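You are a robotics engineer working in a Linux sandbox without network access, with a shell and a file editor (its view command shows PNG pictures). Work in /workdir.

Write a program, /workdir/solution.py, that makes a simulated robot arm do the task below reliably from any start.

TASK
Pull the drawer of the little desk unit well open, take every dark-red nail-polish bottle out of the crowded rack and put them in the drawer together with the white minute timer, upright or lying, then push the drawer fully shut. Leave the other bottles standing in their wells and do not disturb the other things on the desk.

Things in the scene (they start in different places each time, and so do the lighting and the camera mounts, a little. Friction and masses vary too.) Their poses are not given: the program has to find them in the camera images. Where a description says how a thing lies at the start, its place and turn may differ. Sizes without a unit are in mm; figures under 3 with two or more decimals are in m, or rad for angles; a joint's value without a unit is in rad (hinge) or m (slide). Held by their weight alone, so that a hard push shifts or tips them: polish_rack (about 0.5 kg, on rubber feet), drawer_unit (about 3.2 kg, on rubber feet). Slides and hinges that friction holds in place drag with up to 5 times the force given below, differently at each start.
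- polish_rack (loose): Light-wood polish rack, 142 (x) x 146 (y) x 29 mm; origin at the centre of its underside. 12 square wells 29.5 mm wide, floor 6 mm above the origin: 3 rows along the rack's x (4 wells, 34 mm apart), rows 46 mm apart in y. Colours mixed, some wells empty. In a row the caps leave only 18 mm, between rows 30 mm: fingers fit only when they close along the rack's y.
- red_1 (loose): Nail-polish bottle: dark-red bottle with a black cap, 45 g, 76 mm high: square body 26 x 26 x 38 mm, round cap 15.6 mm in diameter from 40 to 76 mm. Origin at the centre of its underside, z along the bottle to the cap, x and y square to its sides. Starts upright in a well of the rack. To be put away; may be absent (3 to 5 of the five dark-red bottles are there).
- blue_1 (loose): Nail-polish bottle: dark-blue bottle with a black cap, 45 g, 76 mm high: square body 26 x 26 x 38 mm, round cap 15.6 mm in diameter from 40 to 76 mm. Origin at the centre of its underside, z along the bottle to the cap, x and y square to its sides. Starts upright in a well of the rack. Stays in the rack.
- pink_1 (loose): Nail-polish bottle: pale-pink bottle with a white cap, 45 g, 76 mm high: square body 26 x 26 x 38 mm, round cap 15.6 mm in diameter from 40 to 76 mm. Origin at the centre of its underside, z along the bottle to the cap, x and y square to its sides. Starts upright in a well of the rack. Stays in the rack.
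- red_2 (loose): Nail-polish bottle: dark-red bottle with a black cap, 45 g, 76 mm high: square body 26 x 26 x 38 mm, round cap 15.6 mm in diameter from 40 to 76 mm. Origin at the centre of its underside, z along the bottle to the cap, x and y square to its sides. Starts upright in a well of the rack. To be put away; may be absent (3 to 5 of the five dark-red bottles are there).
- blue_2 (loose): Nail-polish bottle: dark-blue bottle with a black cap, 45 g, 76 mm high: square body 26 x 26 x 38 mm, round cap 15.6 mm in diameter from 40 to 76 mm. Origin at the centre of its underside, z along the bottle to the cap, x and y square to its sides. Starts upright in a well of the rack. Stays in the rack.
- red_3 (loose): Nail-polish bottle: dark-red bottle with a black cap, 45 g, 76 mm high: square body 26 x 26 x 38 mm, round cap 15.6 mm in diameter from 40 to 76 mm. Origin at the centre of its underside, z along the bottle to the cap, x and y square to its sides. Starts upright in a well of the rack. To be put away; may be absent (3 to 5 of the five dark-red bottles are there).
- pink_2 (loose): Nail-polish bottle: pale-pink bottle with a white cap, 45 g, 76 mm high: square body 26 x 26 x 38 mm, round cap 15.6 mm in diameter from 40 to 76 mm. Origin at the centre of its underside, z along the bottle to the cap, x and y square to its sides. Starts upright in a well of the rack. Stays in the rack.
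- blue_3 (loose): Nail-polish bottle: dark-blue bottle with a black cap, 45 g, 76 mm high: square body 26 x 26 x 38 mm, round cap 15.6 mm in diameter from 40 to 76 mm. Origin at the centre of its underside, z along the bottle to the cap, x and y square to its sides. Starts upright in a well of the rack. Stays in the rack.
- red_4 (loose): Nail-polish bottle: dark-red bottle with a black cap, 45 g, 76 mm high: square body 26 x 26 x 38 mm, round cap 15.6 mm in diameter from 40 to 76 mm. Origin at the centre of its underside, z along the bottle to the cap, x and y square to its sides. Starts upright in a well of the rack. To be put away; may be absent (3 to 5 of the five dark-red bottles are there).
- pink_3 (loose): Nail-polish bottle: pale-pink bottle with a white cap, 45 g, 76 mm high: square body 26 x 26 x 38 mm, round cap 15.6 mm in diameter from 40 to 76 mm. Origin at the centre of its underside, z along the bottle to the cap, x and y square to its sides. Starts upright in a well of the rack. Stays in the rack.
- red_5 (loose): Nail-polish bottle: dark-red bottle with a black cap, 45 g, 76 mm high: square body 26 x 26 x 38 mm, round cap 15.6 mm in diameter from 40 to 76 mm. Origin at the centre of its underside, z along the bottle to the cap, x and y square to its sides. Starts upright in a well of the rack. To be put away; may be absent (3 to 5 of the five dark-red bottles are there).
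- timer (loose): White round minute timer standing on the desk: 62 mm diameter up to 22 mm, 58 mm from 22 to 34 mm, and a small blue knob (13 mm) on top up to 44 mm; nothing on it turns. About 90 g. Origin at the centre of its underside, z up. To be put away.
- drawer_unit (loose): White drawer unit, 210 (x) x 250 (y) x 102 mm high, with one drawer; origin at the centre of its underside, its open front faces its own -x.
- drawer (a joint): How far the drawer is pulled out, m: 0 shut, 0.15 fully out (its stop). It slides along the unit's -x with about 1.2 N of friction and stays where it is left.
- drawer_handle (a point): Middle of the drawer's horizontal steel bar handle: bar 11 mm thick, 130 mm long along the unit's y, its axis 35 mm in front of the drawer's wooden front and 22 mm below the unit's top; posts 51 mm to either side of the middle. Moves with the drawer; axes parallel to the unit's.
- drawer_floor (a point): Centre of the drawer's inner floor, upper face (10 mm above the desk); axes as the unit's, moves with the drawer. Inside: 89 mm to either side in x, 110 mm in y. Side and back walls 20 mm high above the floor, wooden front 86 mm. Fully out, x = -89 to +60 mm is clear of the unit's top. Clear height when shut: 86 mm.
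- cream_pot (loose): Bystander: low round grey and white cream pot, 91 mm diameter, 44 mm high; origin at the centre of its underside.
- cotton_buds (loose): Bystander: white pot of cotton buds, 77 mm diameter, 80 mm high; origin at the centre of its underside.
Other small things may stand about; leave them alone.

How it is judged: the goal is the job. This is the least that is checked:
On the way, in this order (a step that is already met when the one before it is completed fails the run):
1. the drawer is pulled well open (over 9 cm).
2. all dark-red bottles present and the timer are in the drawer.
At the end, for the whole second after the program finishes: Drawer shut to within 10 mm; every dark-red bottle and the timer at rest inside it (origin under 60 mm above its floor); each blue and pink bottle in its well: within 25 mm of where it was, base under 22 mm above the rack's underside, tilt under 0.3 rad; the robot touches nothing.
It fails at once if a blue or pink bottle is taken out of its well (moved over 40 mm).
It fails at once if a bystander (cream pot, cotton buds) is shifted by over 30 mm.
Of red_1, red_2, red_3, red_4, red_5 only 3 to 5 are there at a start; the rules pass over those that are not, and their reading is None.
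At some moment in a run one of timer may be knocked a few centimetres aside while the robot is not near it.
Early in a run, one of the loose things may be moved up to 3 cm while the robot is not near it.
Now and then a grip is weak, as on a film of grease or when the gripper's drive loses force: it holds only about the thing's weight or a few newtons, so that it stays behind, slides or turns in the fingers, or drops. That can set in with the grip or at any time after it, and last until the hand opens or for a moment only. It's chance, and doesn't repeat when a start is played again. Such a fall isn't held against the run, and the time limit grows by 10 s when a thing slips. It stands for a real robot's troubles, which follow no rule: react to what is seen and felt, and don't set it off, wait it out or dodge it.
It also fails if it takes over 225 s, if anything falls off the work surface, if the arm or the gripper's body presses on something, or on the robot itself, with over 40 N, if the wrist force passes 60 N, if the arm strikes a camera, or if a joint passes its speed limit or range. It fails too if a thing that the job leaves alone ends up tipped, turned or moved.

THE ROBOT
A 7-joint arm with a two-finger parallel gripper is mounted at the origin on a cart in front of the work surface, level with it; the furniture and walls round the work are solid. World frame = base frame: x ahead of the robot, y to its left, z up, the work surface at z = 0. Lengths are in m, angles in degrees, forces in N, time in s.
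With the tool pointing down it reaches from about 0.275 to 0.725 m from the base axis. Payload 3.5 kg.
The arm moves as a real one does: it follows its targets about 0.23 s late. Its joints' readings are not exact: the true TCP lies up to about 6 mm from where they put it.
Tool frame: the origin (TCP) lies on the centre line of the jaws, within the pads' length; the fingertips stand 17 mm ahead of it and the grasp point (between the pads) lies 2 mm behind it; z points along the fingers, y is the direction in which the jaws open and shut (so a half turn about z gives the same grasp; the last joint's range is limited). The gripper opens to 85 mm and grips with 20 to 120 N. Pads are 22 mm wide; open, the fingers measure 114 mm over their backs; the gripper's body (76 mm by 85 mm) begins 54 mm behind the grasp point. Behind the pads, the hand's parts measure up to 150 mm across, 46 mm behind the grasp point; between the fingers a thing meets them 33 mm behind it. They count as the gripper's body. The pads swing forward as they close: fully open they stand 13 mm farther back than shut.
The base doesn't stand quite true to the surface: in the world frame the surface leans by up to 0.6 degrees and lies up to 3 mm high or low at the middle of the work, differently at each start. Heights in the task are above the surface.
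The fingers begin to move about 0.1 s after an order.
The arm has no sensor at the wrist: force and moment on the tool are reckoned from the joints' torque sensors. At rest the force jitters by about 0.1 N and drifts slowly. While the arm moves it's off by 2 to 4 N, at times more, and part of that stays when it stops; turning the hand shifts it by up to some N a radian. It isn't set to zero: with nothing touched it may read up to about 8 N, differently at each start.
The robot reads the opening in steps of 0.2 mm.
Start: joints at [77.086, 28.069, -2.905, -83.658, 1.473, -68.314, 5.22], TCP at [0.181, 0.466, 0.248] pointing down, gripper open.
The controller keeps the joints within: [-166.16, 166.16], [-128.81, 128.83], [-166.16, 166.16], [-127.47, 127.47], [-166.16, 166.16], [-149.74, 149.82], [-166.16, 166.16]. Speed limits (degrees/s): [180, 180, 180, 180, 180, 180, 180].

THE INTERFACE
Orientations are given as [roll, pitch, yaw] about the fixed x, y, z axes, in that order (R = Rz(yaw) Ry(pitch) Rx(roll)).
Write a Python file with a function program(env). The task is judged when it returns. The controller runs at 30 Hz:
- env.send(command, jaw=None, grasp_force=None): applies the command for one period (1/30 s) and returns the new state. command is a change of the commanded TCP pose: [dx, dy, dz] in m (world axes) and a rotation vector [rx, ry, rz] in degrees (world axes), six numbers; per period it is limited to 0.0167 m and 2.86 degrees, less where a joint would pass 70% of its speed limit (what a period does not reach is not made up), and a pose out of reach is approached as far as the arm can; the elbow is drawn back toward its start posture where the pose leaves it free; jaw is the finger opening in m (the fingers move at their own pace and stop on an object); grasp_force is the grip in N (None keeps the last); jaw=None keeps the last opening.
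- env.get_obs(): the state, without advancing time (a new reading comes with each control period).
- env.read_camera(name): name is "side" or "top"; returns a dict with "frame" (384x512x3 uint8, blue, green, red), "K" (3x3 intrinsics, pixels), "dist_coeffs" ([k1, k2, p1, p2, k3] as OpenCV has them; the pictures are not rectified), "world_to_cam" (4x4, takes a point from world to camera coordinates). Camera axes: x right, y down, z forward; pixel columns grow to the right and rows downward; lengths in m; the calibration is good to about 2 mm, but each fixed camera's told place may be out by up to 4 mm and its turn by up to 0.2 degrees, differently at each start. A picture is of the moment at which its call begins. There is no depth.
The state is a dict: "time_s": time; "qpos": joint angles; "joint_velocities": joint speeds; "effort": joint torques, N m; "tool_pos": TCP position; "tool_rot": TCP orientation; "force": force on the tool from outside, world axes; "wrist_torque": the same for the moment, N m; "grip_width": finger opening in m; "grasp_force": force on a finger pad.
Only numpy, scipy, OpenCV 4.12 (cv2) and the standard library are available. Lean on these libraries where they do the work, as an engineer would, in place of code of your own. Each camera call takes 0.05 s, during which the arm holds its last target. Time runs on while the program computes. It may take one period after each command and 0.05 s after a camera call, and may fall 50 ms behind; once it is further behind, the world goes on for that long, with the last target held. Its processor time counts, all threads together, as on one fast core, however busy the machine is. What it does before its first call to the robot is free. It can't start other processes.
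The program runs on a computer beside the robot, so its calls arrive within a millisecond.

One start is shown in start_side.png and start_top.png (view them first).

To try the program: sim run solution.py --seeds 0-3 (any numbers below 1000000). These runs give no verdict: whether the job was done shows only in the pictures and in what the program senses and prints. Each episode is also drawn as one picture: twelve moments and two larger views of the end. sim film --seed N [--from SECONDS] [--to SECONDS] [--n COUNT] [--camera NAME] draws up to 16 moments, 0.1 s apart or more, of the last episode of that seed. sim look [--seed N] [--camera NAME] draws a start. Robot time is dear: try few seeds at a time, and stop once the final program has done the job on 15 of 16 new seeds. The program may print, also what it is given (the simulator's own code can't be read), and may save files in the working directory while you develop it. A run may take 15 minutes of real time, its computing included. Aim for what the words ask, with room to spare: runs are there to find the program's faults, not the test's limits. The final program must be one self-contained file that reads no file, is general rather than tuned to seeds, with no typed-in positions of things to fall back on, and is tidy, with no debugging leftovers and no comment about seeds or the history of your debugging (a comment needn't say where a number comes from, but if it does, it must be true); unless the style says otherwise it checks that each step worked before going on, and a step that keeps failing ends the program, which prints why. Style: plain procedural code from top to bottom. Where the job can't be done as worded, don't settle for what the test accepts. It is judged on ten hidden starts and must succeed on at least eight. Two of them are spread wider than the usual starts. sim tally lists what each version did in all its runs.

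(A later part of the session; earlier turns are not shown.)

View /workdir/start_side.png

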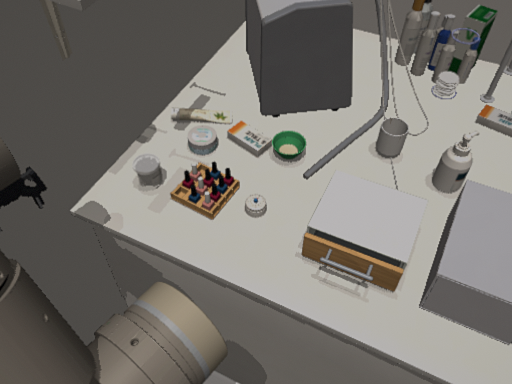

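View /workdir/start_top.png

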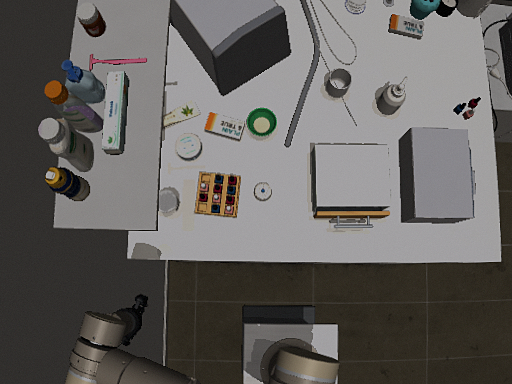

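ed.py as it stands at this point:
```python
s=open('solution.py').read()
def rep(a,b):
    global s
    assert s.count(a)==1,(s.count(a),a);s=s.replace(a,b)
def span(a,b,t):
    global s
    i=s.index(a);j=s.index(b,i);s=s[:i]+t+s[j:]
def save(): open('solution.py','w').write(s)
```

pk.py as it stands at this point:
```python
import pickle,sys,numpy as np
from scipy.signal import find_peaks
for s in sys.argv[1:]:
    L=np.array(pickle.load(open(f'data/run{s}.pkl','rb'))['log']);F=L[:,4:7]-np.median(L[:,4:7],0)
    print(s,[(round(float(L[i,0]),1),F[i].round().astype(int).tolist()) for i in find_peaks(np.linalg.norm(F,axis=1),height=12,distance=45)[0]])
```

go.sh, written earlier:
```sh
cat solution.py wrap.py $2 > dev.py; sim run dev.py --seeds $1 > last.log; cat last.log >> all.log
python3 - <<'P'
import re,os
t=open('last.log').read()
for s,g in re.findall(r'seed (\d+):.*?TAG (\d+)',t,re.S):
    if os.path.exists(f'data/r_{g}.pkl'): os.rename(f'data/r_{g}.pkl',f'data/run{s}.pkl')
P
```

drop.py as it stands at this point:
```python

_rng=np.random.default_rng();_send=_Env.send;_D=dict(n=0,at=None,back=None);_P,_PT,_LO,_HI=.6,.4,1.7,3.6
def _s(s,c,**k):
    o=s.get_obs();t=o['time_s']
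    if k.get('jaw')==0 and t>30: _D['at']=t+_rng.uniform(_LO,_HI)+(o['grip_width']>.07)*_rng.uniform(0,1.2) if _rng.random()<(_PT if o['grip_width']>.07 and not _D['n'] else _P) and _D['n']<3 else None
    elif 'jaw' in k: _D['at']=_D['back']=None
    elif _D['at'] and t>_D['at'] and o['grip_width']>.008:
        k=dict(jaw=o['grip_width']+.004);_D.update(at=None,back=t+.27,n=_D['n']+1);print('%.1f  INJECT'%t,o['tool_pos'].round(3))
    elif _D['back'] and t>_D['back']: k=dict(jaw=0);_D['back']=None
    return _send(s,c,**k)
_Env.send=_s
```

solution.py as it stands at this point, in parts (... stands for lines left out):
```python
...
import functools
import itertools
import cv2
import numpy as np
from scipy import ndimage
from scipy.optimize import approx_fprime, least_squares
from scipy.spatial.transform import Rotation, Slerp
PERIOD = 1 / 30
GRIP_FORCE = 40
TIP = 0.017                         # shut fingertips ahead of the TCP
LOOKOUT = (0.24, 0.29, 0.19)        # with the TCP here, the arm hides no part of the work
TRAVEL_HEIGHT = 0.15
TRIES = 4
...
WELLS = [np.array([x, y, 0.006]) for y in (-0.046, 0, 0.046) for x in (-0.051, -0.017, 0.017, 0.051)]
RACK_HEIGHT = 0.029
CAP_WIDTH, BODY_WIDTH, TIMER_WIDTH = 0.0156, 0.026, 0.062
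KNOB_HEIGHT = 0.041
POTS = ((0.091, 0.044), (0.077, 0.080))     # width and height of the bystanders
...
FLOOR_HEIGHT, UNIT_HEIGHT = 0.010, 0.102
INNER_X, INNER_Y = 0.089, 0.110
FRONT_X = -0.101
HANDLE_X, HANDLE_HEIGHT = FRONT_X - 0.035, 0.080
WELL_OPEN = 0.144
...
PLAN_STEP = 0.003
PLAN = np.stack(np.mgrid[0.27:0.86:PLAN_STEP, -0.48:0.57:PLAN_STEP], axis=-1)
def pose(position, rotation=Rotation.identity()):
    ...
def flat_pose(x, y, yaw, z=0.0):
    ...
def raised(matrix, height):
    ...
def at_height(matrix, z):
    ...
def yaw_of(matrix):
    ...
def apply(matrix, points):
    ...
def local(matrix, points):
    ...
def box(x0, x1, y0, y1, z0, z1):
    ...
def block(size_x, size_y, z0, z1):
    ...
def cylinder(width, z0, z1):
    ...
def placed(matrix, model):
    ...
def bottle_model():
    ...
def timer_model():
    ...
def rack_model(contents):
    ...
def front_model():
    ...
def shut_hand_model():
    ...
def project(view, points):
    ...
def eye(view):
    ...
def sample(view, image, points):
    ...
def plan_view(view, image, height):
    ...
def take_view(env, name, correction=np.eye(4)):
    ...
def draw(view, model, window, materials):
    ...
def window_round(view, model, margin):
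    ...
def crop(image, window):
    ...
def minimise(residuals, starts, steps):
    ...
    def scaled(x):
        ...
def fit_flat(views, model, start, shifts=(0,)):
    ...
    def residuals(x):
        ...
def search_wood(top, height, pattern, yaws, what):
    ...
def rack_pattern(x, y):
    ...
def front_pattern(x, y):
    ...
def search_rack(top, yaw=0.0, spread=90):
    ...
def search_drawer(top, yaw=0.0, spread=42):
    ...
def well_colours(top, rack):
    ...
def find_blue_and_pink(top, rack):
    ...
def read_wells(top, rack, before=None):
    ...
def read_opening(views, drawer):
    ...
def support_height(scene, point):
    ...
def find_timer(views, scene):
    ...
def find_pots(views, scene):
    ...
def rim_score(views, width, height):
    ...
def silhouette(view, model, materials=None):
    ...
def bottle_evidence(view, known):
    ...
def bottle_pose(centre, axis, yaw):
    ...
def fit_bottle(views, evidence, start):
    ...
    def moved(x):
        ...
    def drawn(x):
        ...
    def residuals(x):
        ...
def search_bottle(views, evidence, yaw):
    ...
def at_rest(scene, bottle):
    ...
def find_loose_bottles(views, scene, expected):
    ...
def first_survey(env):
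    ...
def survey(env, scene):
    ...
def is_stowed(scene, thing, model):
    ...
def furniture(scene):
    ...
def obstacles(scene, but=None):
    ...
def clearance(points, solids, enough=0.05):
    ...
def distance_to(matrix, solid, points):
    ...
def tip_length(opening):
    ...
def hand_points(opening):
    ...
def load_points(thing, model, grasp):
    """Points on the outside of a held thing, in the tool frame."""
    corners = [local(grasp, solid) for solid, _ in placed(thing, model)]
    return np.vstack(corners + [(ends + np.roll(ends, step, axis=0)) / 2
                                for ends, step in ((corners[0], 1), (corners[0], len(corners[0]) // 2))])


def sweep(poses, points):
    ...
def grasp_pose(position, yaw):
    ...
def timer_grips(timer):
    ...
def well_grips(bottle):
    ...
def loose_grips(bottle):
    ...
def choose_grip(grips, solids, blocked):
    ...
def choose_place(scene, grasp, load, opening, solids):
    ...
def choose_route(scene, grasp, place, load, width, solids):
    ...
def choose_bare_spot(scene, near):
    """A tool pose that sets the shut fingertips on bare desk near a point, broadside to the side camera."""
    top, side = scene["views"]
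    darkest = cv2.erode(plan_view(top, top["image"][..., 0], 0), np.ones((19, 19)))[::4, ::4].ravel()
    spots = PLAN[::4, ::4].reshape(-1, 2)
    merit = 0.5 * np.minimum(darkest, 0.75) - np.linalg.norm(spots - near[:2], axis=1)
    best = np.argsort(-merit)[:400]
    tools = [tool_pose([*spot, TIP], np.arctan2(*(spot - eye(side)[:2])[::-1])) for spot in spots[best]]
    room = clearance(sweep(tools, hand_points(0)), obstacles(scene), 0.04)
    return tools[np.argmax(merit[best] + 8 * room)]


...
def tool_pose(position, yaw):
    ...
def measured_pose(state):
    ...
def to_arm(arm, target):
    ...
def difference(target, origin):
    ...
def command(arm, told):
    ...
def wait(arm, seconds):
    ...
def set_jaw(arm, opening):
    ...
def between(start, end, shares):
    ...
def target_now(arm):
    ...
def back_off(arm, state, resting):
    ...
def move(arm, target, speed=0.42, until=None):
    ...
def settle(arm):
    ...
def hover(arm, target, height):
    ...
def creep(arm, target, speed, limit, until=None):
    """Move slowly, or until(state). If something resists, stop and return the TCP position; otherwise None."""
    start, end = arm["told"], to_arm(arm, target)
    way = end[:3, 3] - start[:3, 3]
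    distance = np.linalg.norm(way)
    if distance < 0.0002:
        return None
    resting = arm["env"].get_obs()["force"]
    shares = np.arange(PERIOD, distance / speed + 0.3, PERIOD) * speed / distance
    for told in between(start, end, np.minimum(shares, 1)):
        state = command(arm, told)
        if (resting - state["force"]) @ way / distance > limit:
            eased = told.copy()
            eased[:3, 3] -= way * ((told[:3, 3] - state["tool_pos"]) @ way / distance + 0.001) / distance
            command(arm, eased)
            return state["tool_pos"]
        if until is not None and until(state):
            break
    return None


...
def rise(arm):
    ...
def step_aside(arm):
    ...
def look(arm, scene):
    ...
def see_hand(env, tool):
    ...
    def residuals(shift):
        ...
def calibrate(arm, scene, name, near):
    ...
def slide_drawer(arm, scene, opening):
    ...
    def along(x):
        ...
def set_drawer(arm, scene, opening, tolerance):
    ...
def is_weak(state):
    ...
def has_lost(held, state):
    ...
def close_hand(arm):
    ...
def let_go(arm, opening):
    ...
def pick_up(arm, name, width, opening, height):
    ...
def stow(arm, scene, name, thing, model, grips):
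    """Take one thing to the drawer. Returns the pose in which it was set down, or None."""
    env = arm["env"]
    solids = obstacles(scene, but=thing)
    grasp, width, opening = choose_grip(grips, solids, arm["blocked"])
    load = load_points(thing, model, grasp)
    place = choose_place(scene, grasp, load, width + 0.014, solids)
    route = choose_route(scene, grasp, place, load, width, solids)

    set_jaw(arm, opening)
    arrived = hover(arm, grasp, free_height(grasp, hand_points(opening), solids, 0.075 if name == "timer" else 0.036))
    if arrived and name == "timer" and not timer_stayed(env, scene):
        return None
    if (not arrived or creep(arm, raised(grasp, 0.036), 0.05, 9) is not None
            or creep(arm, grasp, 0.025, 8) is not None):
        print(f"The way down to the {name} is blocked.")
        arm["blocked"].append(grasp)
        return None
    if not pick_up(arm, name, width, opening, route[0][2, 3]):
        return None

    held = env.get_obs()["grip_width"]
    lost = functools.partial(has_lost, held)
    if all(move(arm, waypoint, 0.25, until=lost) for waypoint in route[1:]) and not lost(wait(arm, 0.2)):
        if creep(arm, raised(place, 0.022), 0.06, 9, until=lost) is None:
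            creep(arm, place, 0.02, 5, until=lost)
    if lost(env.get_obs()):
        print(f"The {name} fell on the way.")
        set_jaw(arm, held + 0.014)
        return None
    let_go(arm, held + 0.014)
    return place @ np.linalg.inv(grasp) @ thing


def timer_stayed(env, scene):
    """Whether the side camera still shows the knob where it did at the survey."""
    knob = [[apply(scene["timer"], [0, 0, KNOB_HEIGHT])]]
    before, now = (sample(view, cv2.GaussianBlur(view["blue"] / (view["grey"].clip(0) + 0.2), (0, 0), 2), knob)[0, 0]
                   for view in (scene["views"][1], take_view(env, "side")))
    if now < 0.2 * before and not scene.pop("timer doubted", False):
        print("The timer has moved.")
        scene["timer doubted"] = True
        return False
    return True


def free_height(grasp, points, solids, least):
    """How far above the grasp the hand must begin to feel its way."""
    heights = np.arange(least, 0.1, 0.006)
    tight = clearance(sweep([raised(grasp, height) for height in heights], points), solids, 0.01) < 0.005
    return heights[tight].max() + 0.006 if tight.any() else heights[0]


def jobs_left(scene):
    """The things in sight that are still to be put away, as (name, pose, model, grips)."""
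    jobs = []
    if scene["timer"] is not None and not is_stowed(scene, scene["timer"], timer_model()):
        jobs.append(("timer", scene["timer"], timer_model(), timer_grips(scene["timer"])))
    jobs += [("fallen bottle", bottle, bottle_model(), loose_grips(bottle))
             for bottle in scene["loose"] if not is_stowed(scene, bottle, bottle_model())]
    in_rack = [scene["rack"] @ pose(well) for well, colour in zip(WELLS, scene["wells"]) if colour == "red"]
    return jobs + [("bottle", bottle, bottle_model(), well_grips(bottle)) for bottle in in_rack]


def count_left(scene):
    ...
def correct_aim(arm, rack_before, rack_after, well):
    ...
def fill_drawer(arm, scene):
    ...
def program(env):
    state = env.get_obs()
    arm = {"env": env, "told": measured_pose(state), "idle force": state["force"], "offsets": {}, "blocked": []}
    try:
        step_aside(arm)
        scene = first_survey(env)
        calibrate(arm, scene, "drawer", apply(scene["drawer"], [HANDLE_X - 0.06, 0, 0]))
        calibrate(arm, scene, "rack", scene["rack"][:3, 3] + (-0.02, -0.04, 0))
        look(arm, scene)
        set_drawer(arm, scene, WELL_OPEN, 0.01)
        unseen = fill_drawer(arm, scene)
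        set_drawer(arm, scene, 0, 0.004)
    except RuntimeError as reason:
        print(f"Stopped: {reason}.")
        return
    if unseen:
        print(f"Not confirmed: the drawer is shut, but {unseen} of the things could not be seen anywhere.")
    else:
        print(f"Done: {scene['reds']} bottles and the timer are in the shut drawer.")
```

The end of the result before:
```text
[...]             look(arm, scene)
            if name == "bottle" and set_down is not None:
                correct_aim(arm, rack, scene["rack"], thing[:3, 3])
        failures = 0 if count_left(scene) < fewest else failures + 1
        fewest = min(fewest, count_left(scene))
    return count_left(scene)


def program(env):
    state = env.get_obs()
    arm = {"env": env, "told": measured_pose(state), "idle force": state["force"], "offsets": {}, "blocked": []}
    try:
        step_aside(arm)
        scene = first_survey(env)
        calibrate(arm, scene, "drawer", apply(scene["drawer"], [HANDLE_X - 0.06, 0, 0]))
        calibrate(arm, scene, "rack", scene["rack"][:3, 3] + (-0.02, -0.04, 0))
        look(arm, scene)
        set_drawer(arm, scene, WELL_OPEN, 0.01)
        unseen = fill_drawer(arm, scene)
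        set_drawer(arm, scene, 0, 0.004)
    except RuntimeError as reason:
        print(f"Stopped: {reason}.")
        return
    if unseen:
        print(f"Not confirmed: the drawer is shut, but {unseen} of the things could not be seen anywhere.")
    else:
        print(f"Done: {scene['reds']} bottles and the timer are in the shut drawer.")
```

```bash
cd /workdir; export OPENBLAS_NUM_THREADS=1; python3 - <<'E'
import ed
from ed import *
rep('''    best = np.argsort(-merit)[:400]
''','''    right, left = sorted([scene["drawer"][1, 3], scene["rack"][1, 3]])
    merit -= (spots[:, 1] < right - 0.04) | (spots[:, 1] > left + 0.04)
    if scene["timer"] is not None:      # it may be knocked this way
        merit += 3 * np.minimum(np.linalg.norm(spots - scene["timer"][:2, 3], axis=1), 0.14)
    best = np.argsort(-merit)[:400]
''')
rep('''"""A tool pose that sets the shut fingertips on bare desk near a point, broadside to the side camera."""''','''"""A tool pose that sets the shut fingertips on bare desk near a point, between rack and drawer,
    broadside to the side camera."""''')
a='''        calibrate(arm, scene, "drawer", apply(scene["drawer"], [HANDLE_X - 0.06, 0, 0]))\n''';b='''        calibrate(arm, scene, "rack", scene["rack"][:3, 3] + (-0.02, -0.04, 0))\n'''
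rep(a+b,b+a)
rep("raised(place, 0.022), 0.06, 9","raised(place, 0.02), 0.042, 8")
rep("raised(grasp, 0.036), 0.05, 9","raised(grasp, 0.036), 0.042, 8")
rep("scene, 0, 0.004)","scene, 0, 0.005)")
rep('"The timer has moved."','"The timer may have moved: looking again."')
rep('''where it did at the survey."""''','''where it did at the survey.
    The hand can hide the knob, so the answer is never no twice in a row."""''')
rep('''    if now < 0.2 * before and not scene.pop("timer doubted", False):
        print("The timer may have moved: looking again.")
        scene["timer doubted"] = True
        return False
    return True''','''    scene["timer doubted"] = now < 0.2 * before and not scene.get("timer doubted")
    return not scene["timer doubted"]''')
rep('''not timer_stayed(env, scene):
''','''not timer_stayed(env, scene):
        print("The timer may have moved: looking again.")
''')
s=ed.s;i=s.index("def timer_stayed");j=s.index("def jobs_left");blk=s[i:j];rep(blk,"");rep("def stow(",blk+"def stow(")
span("    corners = [local(grasp","def sweep",'''    body, top = (local(grasp, solid) for solid, _ in placed(thing, model))
    edge_middles = [(body + np.roll(body, step, axis=0)) / 2 for step in (1, len(body) // 2)]
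    return np.vstack([body, top, *edge_middles])


''')
rep('''"""Move slowly, or until(state). If something resists, stop and return the TCP position; otherwise None."""''','''"""Move slowly to the target, stopping early if until(state).
    If more than limit newtons resist, stop and return the TCP position; otherwise return None."""''')
save()
E
sed -i 's/=.6,.4,1.7,3.6/=.5,.4,1.7,3.8/; s/_D\[.n.\]<3/_D["n"]<2/' drop.py
sh go.sh 108-111 drop.py; grep -v -e TAG -e cal last.log | sed -E 's/ unit \[[^]]*\] [-0-9.]+//' | cut -c1-260; python3 pk.py 108 109 110 111
```

```text
seed 108: ran (138.71 s, 6.14 s of it while the program computed)
  peaks (forces smoothed over 0.04 s; joint_speed as a share of its limit): {'wrist_N': 21.02, 'joint_speed': 0.69}
  printed:
    3.1 S rack [517.9, 275.0] -5.9 brrepebbprpe open 10.5 T [56.9, 371.6, 0.0] B []
    7.2   contact [-0.5 -0.2 17.7]
    14.5   contact [-0.5 -0.3 13.5]
    20.4 S rack [518.0, 275.0] -5.8 brrepebbprpe open 10.5 T [56.9, 371.6, 0.0] B []
    34.6 S rack [517.8, 274.9] -5.9 brrepebbprpe open 144.5 T [218.5, 340.0, 0.0] B []
    The grip on the timer is weak.
    51.6   stow timer -> [12.0, -42.0, 10.0]
    55.8 S rack [517.9, 274.9] -5.9 brrepebbprpe open 144.5 T [12.1, -41.3, 10.0] B []
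    The bottle slipped out of the fingers.
    62.0   stow bottle -> None
    64.7 S rack [518.0, 275.0] -5.9 brrepebbprpe open 144.5 T [12.2, -41.3, 10.0] B []
    72.0  INJECT [0.491 0.009 0.136]
    The bottle fell on the way.
    72.6   stow bottle -> None
    76.2 S rack [517.8, 274.9] -6.0 berepebbprpe open 144.0 T [12.0, -41.2, 10.0] B [[-23.1, 183.5, 0.0]]
    89.2   stow bottle -> [-48.0, -48.0, 10.0]
    93.4 S rack [517.8, 275.0] -5.9 beeepebbprpe open 144.0 T [11.9, -41.6, 10.0] B [[-47.7, -47.7, 10.0], [-22.8, 183.5, 0.0]]
    100.7  INJECT [ 0.554 -0.176  0.119]
    The fallen bottle fell on the way.
    101.3   stow fallen bottle -> None
    105.1 S rack [517.8, 275.0] -6.0 beeepebbprpe open 144.0 T [9.4, -43.2, 10.0] B [[-47.7, -47.3, 10.0], [33.1, 25.8, 23.4, [-0.32, -0.79, 0.52]]]
    118.4   stow bottle -> [-30.0, 6.0, 10.0]
    122.5 S rack [517.8, 274.8] -6.0 beeepebbpepe open 144.0 T [9.5, -43.2, 10.0] B [[-47.9, -47.0, 10.0], [-29.3, 6.0, 10.0], [32.8, 26.6, 22.8, [-0.31, -0.8, 0.52]]]
    133.1   contact [-4.9 -1.3 -0.1]
    137.3 S rack [517.9, 274.8] -6.0 beeepebbpepe open 1.0 T None B []
    Done: 3 bottles and the timer are in the shut drawer.
seed 109: ran (166.77 s, 8.3 s of it while the program computed)
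  peaks (forces smoothed over 0.04 s; joint_speed as a share of its limit): {'wrist_N': 19.95, 'joint_speed': 0.69}
  printed:
    3.7 S rack [523.4, 264.2] -6.4 rppbprbrrbre open 16.5 T [39.2, 232.9, 0.0] B []
    7.7   contact [-0.4 -0.2 18.5]
    14.2   contact [-0.5 -0.1 16.7]
    19.7 S rack [523.4, 264.2] -6.4 rppbprbrrbre open 16.5 T [67.2, 239.7, 0.0] B []
    33.0 S rack [523.4, 264.2] -6.4 rppbprbrrbre open 144.0 T [194.0, 239.5, 0.0] B []
    47.9   stow timer -> [6.0, -42.0, 10.0]
    51.8 S rack [523.5, 264.2] -6.4 rppbprbrrbre open 144.0 T [7.9, -39.8, 10.0] B []
    63.3   contact [-0.1 -0.3  0.8]
    63.8   stow bottle -> [-48.0, -48.0, 10.0]
    67.3 S rack [523.1, 262.8] -5.9 eppbprbrrbre open 144.0 T [8.0, -40.2, 10.0] B [[-45.4, -48.4, 10.0]]
    78.8   contact [ 0.  -0.3  1.2]
    79.3   stow bottle -> [24.0, 18.0, 10.0]
    82.8 S rack [523.0, 262.7] -6.0 eppbpebrrbre open 143.0 T [7.6, -39.9, 10.0] B [[-43.1, -47.9, 10.0], [29.3, 19.1, 10.0]]
    The grip on the bottle is weak.
    90.8  INJECT [0.571 0.24  0.173]
    The bottle fell on the way.
    91.4   stow bottle -> None
    94.3 S rack [523.0, 262.6] -6.0 eppbpeberbre open 143.0 T [7.7, -39.7, 10.0] B [[-43.1, -47.8, 10.0], [29.2, 19.1, 10.0], [32.8, 221.2, 13.0, [-0.88, -0.47, -0.0]]]
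    106.2   contact [-0.6 -0.2 -0.4]
    106.7   stow fallen bottle -> [-2.0, 48.0, 23.0, [-1.0, -0.0, -0.0]]
    110.3 S rack [523.0, 262.6] -6.0 eppbpeberbre open 143.0 T [7.6, -39.8, 10.0] B [[-43.6, -47.8, 10.0], [29.5, 19.0, 10.0], [-3.8, 50.1, 23.0, [-1.0, -0.07, 0.0]]]
    116.0  INJECT [0.479 0.311 0.152]
    The bottle fell on the way.
    116.6   stow bottle -> None
    119.4 S rack [522.9, 262.5] -6.3 eppbpebeebre open 143.0 T [7.7, -39.8, 10.0] B [[-43.5, -47.9, 10.0], [29.6, 19.2, 10.0], [-3.8, 50.2, 23.0, [-1.0, -0.07, 0.0]], [-111.4, 362.4, 13.0, [-0.71, 0.7, -0.0]]]
    130.9   contact [-0.1 -0.2  2.7]
    131.4   stow fallen bottle -> [-18.0, 106.0, 23.0, [-0.0, -1.0, -0.0]]
    135.1 S rack [523.0, 262.5] -6.3 eppbpebeebre open 143.0 T [8.0, -40.0, 10.0] B [[-43.4, -47.8, 10.0], [30.3, 19.2, 10.0], [-14.0, 103.7, 17.0, [-0.04, -0.86, 0.5]], [-4.4, 50.5, 23.0, [-1.0, -0.07, -0.0]]]
    147.0   contact [0.2 0.2 1.4]
    147.6   stow bottle -> [-48.0, 0.0, 10.0]
    151.4 S rack [523.0, 262.5] -6.3 eppbpebeebee open 142.5 T [7.8, -40.1, 10.0] B [[-43.6, -47.9, 10.0], [29.2, 18.9, 10.0], [-44.5, 0.8, 10.0], [-15.3, 103.8, 18.8, [-0.02, -0.88, 0.47]], [-4.5, 50.3, 23.0, [-1.0, -0.07, 0.0]]]
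    161.3   contact [-5.8 -1.5 -0.1]
    165.4 S rack [522.8, 262.3] -6.3 eppbpebeebee open 1.0 T None B []
    Done: 5 bottles and the timer are in the shut drawer.
seed 110: ran (126.31 s, 5.78 s of it while the program computed)
  peaks (forces smoothed over 0.04 s; joint_speed as a share of its limit): {'wrist_N': 23.72, 'joint_speed': 0.69}
  printed:
    3.2 S rack [442.4, 197.9] 0.6 rebrpbrpprbe open 5.0 T [-35.6, 243.8, 0.0] B []
    7.7   contact [-0.5 -0.3 14.5]
    14.2   contact [-0.5 -0.1 14.9]
    19.6 S rack [442.8, 198.1] 0.7 rebrpbrpprbe open 5.0 T [-35.3, 243.7, 0.0] B []
    32.7 S rack [442.8, 198.0] 0.7 rebrpbrpprbe open 143.5 T [102.9, 243.3, 0.0] B []
    The timer may have moved: looking again.
    35.2   stow timer -> None
    38.2 S rack [442.8, 198.0] 0.7 rebrpbrpprbe open 144.0 T [110.3, 200.2, 0.0] B []
    52.6   stow timer -> [0.0, -42.0, 10.0]
    56.2 S rack [442.8, 198.1] 0.7 rebrpbrpprbe open 143.5 T [1.7, -41.3, 10.0] B []
    67.0   stow bottle -> [-54.0, -48.0, 10.0]
    70.4 S rack [442.4, 197.0] 0.9 eebrpbrpprbe open 143.5 T [1.6, -41.4, 10.0] B [[-52.1, -47.5, 10.0]]
    77.5  INJECT [ 0.516 -0.041  0.133]
    The bottle fell on the way.
    78.1   stow bottle -> None
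    81.4 S rack [442.5, 197.0] 1.1 eebepbrpprbe open 144.0 T [1.6, -41.3, 10.0] B [[-51.8, -47.6, 10.0], [32.6, 30.6, 23.0, [-0.38, 0.92, -0.0]]]
    92.9   stow bottle -> [-36.0, 6.0, 10.0]
    96.4 S rack [442.5, 196.9] 1.1 eebepbepprbe open 143.5 T [1.5, -41.4, 10.0] B [[-51.3, -47.5, 10.0], [-33.4, 6.9, 10.0], [32.2, 30.3, 23.0, [-0.37, 0.93, 0.0]]]
    107.9   stow bottle -> [-18.0, 54.0, 10.0]
    111.2 S rack [442.4, 196.7] 0.9 eebepbeppebe open 143.5 T [1.5, -41.3, 10.0] B [[-51.4, -47.5, 10.0], [-33.0, 6.9, 10.0], [-14.5, 54.3, 10.0], [32.8, 30.5, 23.0, [-0.38, 0.92, 0.0]]]
    121.2   contact [-5.8 -0.7 -0.2]
    125.0 S rack [442.4, 196.8] 0.8 eebepbeppebe open 1.5 T None B []
    Done: 4 bottles and the timer are in the shut drawer.
seed 111: ran (140.17 s, 7.2 s of it while the program computed)
  peaks (forces smoothed over 0.04 s; joint_speed as a share of its limit): {'wrist_N': 22.99, 'joint_speed': 0.7}
  printed:
    3.6 S rack [463.7, 170.2] 6.8 bperbpprbrre open 12.5 T [15.6, 202.8, 0.0] B []
    7.8   contact [-0.5 -0.2 18.8]
    14.3   contact [-0.5 -0.2 15.8]
    20.1 S rack [463.7, 170.3] 6.9 bperbpprbrre open 12.5 T [15.4, 203.0, 0.0] B []
    34.4 S rack [464.0, 170.3] 6.8 bperbpprbrre open 143.5 T [203.3, 232.7, 0.0] B []
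    45.0  INJECT [ 0.488 -0.187  0.097]
    The timer fell on the way.
    45.5   stow timer -> None
    49.2 S rack [463.9, 170.2] 6.8 bperbpprbrre open 143.5 T [2.4, -36.4, 10.0] B []
    55.4  INJECT [0.514 0.122 0.136]
    The bottle fell on the way.
    56.0   stow bottle -> None
    59.0 S rack [463.9, 170.3] 6.9 bpeebpprbrre open 143.5 T [2.4, -36.4, 10.0] B [[64.5, 203.0, 13.0, [0.35, -0.94, 0.0]]]
    72.4   stow fallen bottle -> [-58.0, 30.0, 23.0, [1.0, -0.0, 0.0]]
    76.3 S rack [463.9, 170.3] 6.9 bpeebpprbrre open 143.5 T [2.3, -36.4, 10.0] B [[-57.3, 31.0, 23.0, [1.0, -0.02, 0.0]]]
    88.3   contact [-0.2 -0.3 -0.2]
    88.8   stow bottle -> [-54.0, -48.0, 10.0]
    92.9 S rack [463.9, 170.4] 7.0 bpeebppebrre open 143.5 T [2.5, -36.7, 10.0] B [[-51.8, -48.3, 10.0], [-57.3, 30.4, 23.0, [1.0, -0.02, -0.0]]]
    104.1   contact [-0.4 -0.3 -0.1]
    104.6   stow bottle -> [24.0, 60.0, 10.0]
    108.3 S rack [464.0, 170.2] 6.9 bpeebppebere open 143.5 T [2.5, -36.7, 10.0] B [[-51.3, -48.4, 10.0], [27.7, 60.3, 10.0], [-57.0, 30.7, 23.0, [1.0, -0.02, 0.0]]]
    119.5   contact [-0.4 -0.2 -0.2]
    120.0   stow bottle -> [-12.0, 72.0, 10.0]
    123.6 S rack [464.0, 170.2] 6.8 bpeebppebeee open 143.5 T [2.5, -36.7, 10.0] B [[-51.5, -48.3, 10.0], [27.8, 60.1, 10.0], [-8.5, 71.6, 10.0], [-56.7, 30.2, 23.0, [1.0, -0.02, 0.0]]]
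    134.8   contact [-4.3 -1.2 -0.3]
    138.8 S rack [463.6, 170.1] 6.7 bpeebppebeee open 0.0 T None B []
    Done: 4 bottles and the timer are in the shut drawer.
seed 108 drawn, picture: /workdir/pics/film_91_108.png
seed 109 drawn, picture: /workdir/pics/film_91_109.png
seed 110 drawn, picture: /workdir/pics/film_91_110.png
seed 111 drawn, picture: /workdir/pics/film_91_111.png
4 run
108 [(7.3, [-3, 1, 20]), (14.6, [-2, 3, 19]), (40.9, [-6, 2, 27]), (133.1, [-19, 5, 13])]
109 [(7.8, [-6, 1, 20]), (14.3, [-4, 3, 21]), (39.3, [0, 1, 15]), (63.3, [-2, 4, 16]), (78.8, [-2, 4, 16]), (124.6, [1, 1, 16]), (131.0, [-3, -2, 20]), (161.4, [-18, 1, 10])]
110 [(7.8, [-2, 1, 26]), (14.3, [-1, 2, 20]), (25.3, [12, 6, -4]), (27.9, [12, 4, -3]), (44.2, [-5, 4, 13]), (121.3, [-10, 3, 11])]
111 [(7.9, [-3, 3, 24]), (14.4, [-2, 6, 21]), (40.6, [-2, 0, 13]), (134.8, [-16, 8, 10])]
```

```bash
cd /workdir; awk 'length>120' solution.py; grep -n -i -E "seed|pickle|open\(" solution.py; md5sum solution.py; sim run solution.py --seeds 500-503 | tee f1.log; sim run solution.py --seeds 504-507 | tee f2.log
```

```text
d4c944c0b8350c5ca5810c12663f7b3e  solution.py
seed 500: ran (160.87 s, 6.77 s of it while the program computed)
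  peaks (forces smoothed over 0.04 s; joint_speed as a share of its limit): {'wrist_N': 30.41, 'joint_speed': 0.7}
  printed:
    The timer may have moved: looking again.
    Stopped: the drawer stays 16 mm open instead of 0 mm.
seed 501: ran (147.67 s, 6.24 s of it while the program computed)
  peaks (forces smoothed over 0.04 s; joint_speed as a share of its limit): {'wrist_N': 22.55, 'joint_speed': 0.69}
  printed:
    Done: 5 bottles and the timer are in the shut drawer.
seed 502: ran (159.49 s, 6.26 s of it while the program computed)
  peaks (forces smoothed over 0.04 s; joint_speed as a share of its limit): {'wrist_N': 21.13, 'joint_speed': 0.7}
  printed:
    The timer fell on the way.
    The grip on the bottle is weak.
    Done: 5 bottles and the timer are in the shut drawer.
seed 503: ran (129.12 s, 4.83 s of it while the program computed)
  peaks (forces smoothed over 0.04 s; joint_speed as a share of its limit): {'wrist_N': 19.64, 'joint_speed': 0.67}
  printed:
    Done: 4 bottles and the timer are in the shut drawer.
seed 500 drawn, picture: /workdir/pics/film_95_500.png
seed 501 drawn, picture: /workdir/pics/film_95_501.png
seed 502 drawn, picture: /workdir/pics/film_95_502.png
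seed 503 drawn, picture: /workdir/pics/film_95_503.png
4 run
seed 504: ran (133.99 s, 6.03 s of it while the program computed)
  peaks (forces smoothed over 0.04 s; joint_speed as a share of its limit): {'wrist_N': 21.11, 'joint_speed': 0.7}
  printed:
    Done: 4 bottles and the timer are in the shut drawer.
seed 505: ran (124.88 s, 4.52 s of it while the program computed)
  peaks (forces smoothed over 0.04 s; joint_speed as a share of its limit): {'wrist_N': 29.74, 'joint_speed': 0.69}
  printed:
    The grip on the bottle is weak.
    Done: 3 bottles and the timer are in the shut drawer.
seed 506: ran (115.51 s, 4.54 s of it while the program computed)
  peaks (forces smoothed over 0.04 s; joint_speed as a share of its limit): {'wrist_N': 20.92, 'joint_speed': 0.7}
  printed:
    The grip on the bottle is weak.
    Done: 3 bottles and the timer are in the shut drawer.
seed 507: ran (145.52 s, 5.76 s of it while the program computed)
  peaks (forces smoothed over 0.04 s; joint_speed as a share of its limit): {'wrist_N': 24.96, 'joint_speed': 0.69}
  printed:
    The grip on the bottle is weak.
    Done: 5 bottles and the timer are in the shut drawer.
seed 504 drawn, picture: /workdir/pics/film_99_504.png
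seed 505 drawn, picture: /workdir/pics/film_99_505.png
seed 506 drawn, picture: /workdir/pics/film_99_506.png
seed 507 drawn, picture: /workdir/pics/film_99_507.png
4 run
```

View /workdir/pics/film_95_500.png

```bash
cd /workdir; sh go.sh 500; cut -c1-260 last.log; python3 pk.py 500
```

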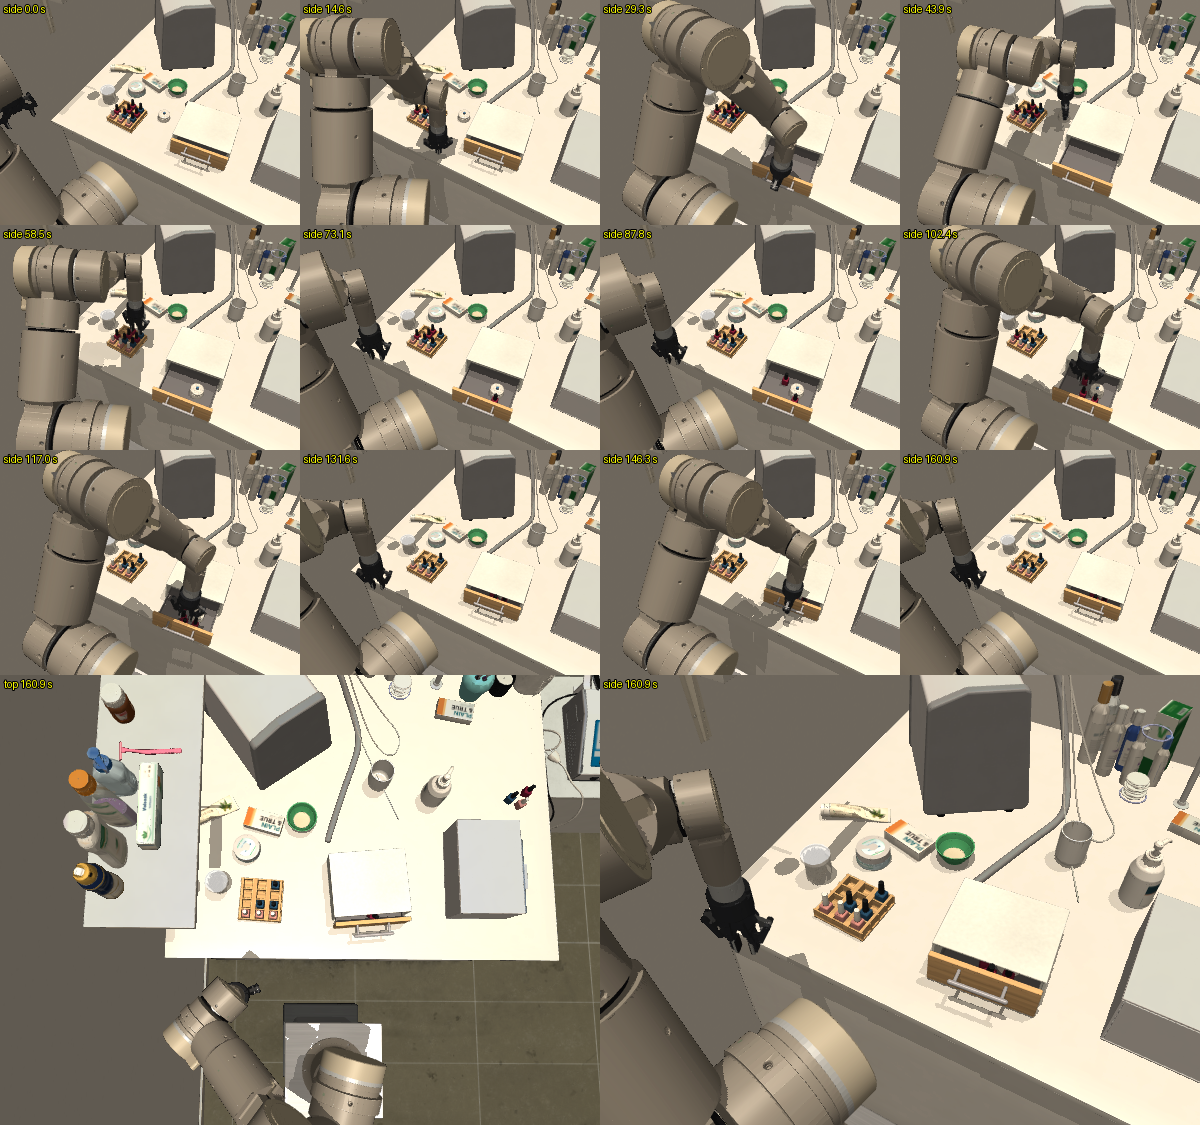

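```text
seed 500: ran (141.69 s, 5.33 s of it while the program computed)
  peaks (forces smoothed over 0.04 s; joint_speed as a share of its limit): {'wrist_N': 22.65, 'joint_speed': 0.7}
  printed:
    TAG 1799221744573697332
    3.1 S rack [547.7, 240.7] -3.2 pbrbpbrrpree unit [ 581.4 -115.5] 5.2 open 14.5 T [84.2, 192.1, 0.0] B []
    7.5   contact [-0.4 -0.3 15.2]
    9.9   cal [0.438 0.12 ] [10.5  3.7  0.2]
    13.8   contact [-0.6 -0.  15. ]
    16.2   cal [0.39  0.084] [10.4  3.6  0.2]
    18.8 S rack [547.6, 240.7] -3.2 pbrbpbrrpree unit [ 581.4 -115.6] 5.2 open 14.5 T [84.1, 192.2, 0.0] B []
    32.7 S rack [547.6, 240.7] -3.2 pbrbpbrrpree unit [ 581.5 -114.5] 5.2 open 142.0 T [211.3, 191.1, 0.0] B []
    The timer may have moved: looking again.
    35.6   stow timer -> None
    38.9 S rack [547.6, 240.7] -3.2 pbrbpbrrpree unit [ 582.  -114.5] 5.2 open 142.5 T [211.1, 191.2, 0.0] B []
    The grip on the timer is weak.
    53.2   contact [0.6 0.  3.5]
    53.8   stow timer -> [0.0, -42.0, 10.0]
    57.5 S rack [547.6, 240.7] -3.2 pbrbpbrrpree unit [ 582.  -114.6] 5.1 open 142.0 T [4.3, -39.0, 10.0] B []
    The grip on the bottle is weak.
    The grip on the bottle is weak.
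    73.8   contact [-0.1 -0.3  1.1]
    74.3   stow bottle -> [-54.0, -48.0, 10.0]
    77.8 S rack [547.7, 240.6] -3.2 pbebpbrrpree unit [ 581.5 -114.4] 5.2 open 141.5 T [4.2, -39.1, 10.0] B [[-48.4, -45.8, 10.0]]
    89.9   contact [-0.  -0.2  1.2]
    90.5   stow bottle -> [18.0, 18.0, 10.0]
    94.0 S rack [547.5, 240.4] -3.3 pbebpberpree unit [ 581.7 -114.5] 5.2 open 141.5 T [4.1, -39.0, 10.0] B [[-48.2, -45.4, 10.0], [23.8, 19.8, 10.0]]
    106.4   contact [-0.1 -0.2  0.9]
    106.9   stow bottle -> [-36.0, 6.0, 10.0]
    110.4 S rack [547.7, 240.5] -3.3 pbebpbeepree unit [ 581.7 -114.4] 5.2 open 141.5 T [4.1, -39.1, 10.0] B [[-48.2, -45.5, 10.0], [24.3, 19.7, 10.0], [-31.2, 7.7, 10.0]]
    122.2   contact [-0.  -0.2  1.1]
    122.7   stow bottle -> [-12.0, 54.0, 10.0]
    126.0 S rack [547.6, 240.4] -3.3 pbebpbeepeee unit [ 581.8 -114.5] 5.2 open 141.5 T [4.0, -39.1, 10.0] B [[-48.5, -45.4, 10.0], [24.2, 19.6, 10.0], [-31.2, 7.8, 10.0], [-6.3, 55.5, 10.0]]
    136.6   contact [-6.6 -1.1 -0.2]
    140.4 S rack [547.6, 240.4] -3.2 pbebpbeepeee unit [ 581.6 -115.4] 5.3 open 1.0 T None B []
    Done: 4 bottles and the timer are in the shut drawer.
seed 500 drawn, picture: /workdir/pics/film_100_500.png
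1 run
500 [(7.6, [-6, 1, 20]), (13.8, [-7, 2, 23]), (45.1, [4, -2, 12]), (46.6, [5, -1, 19]), (53.2, [-4, 7, 25]), (73.8, [-3, 3, 23]), (90.0, [-2, 4, 21]), (106.5, [-2, 2, 20]), (122.3, [-2, 5, 23]), (136.7, [-22, 1, 15])]
```

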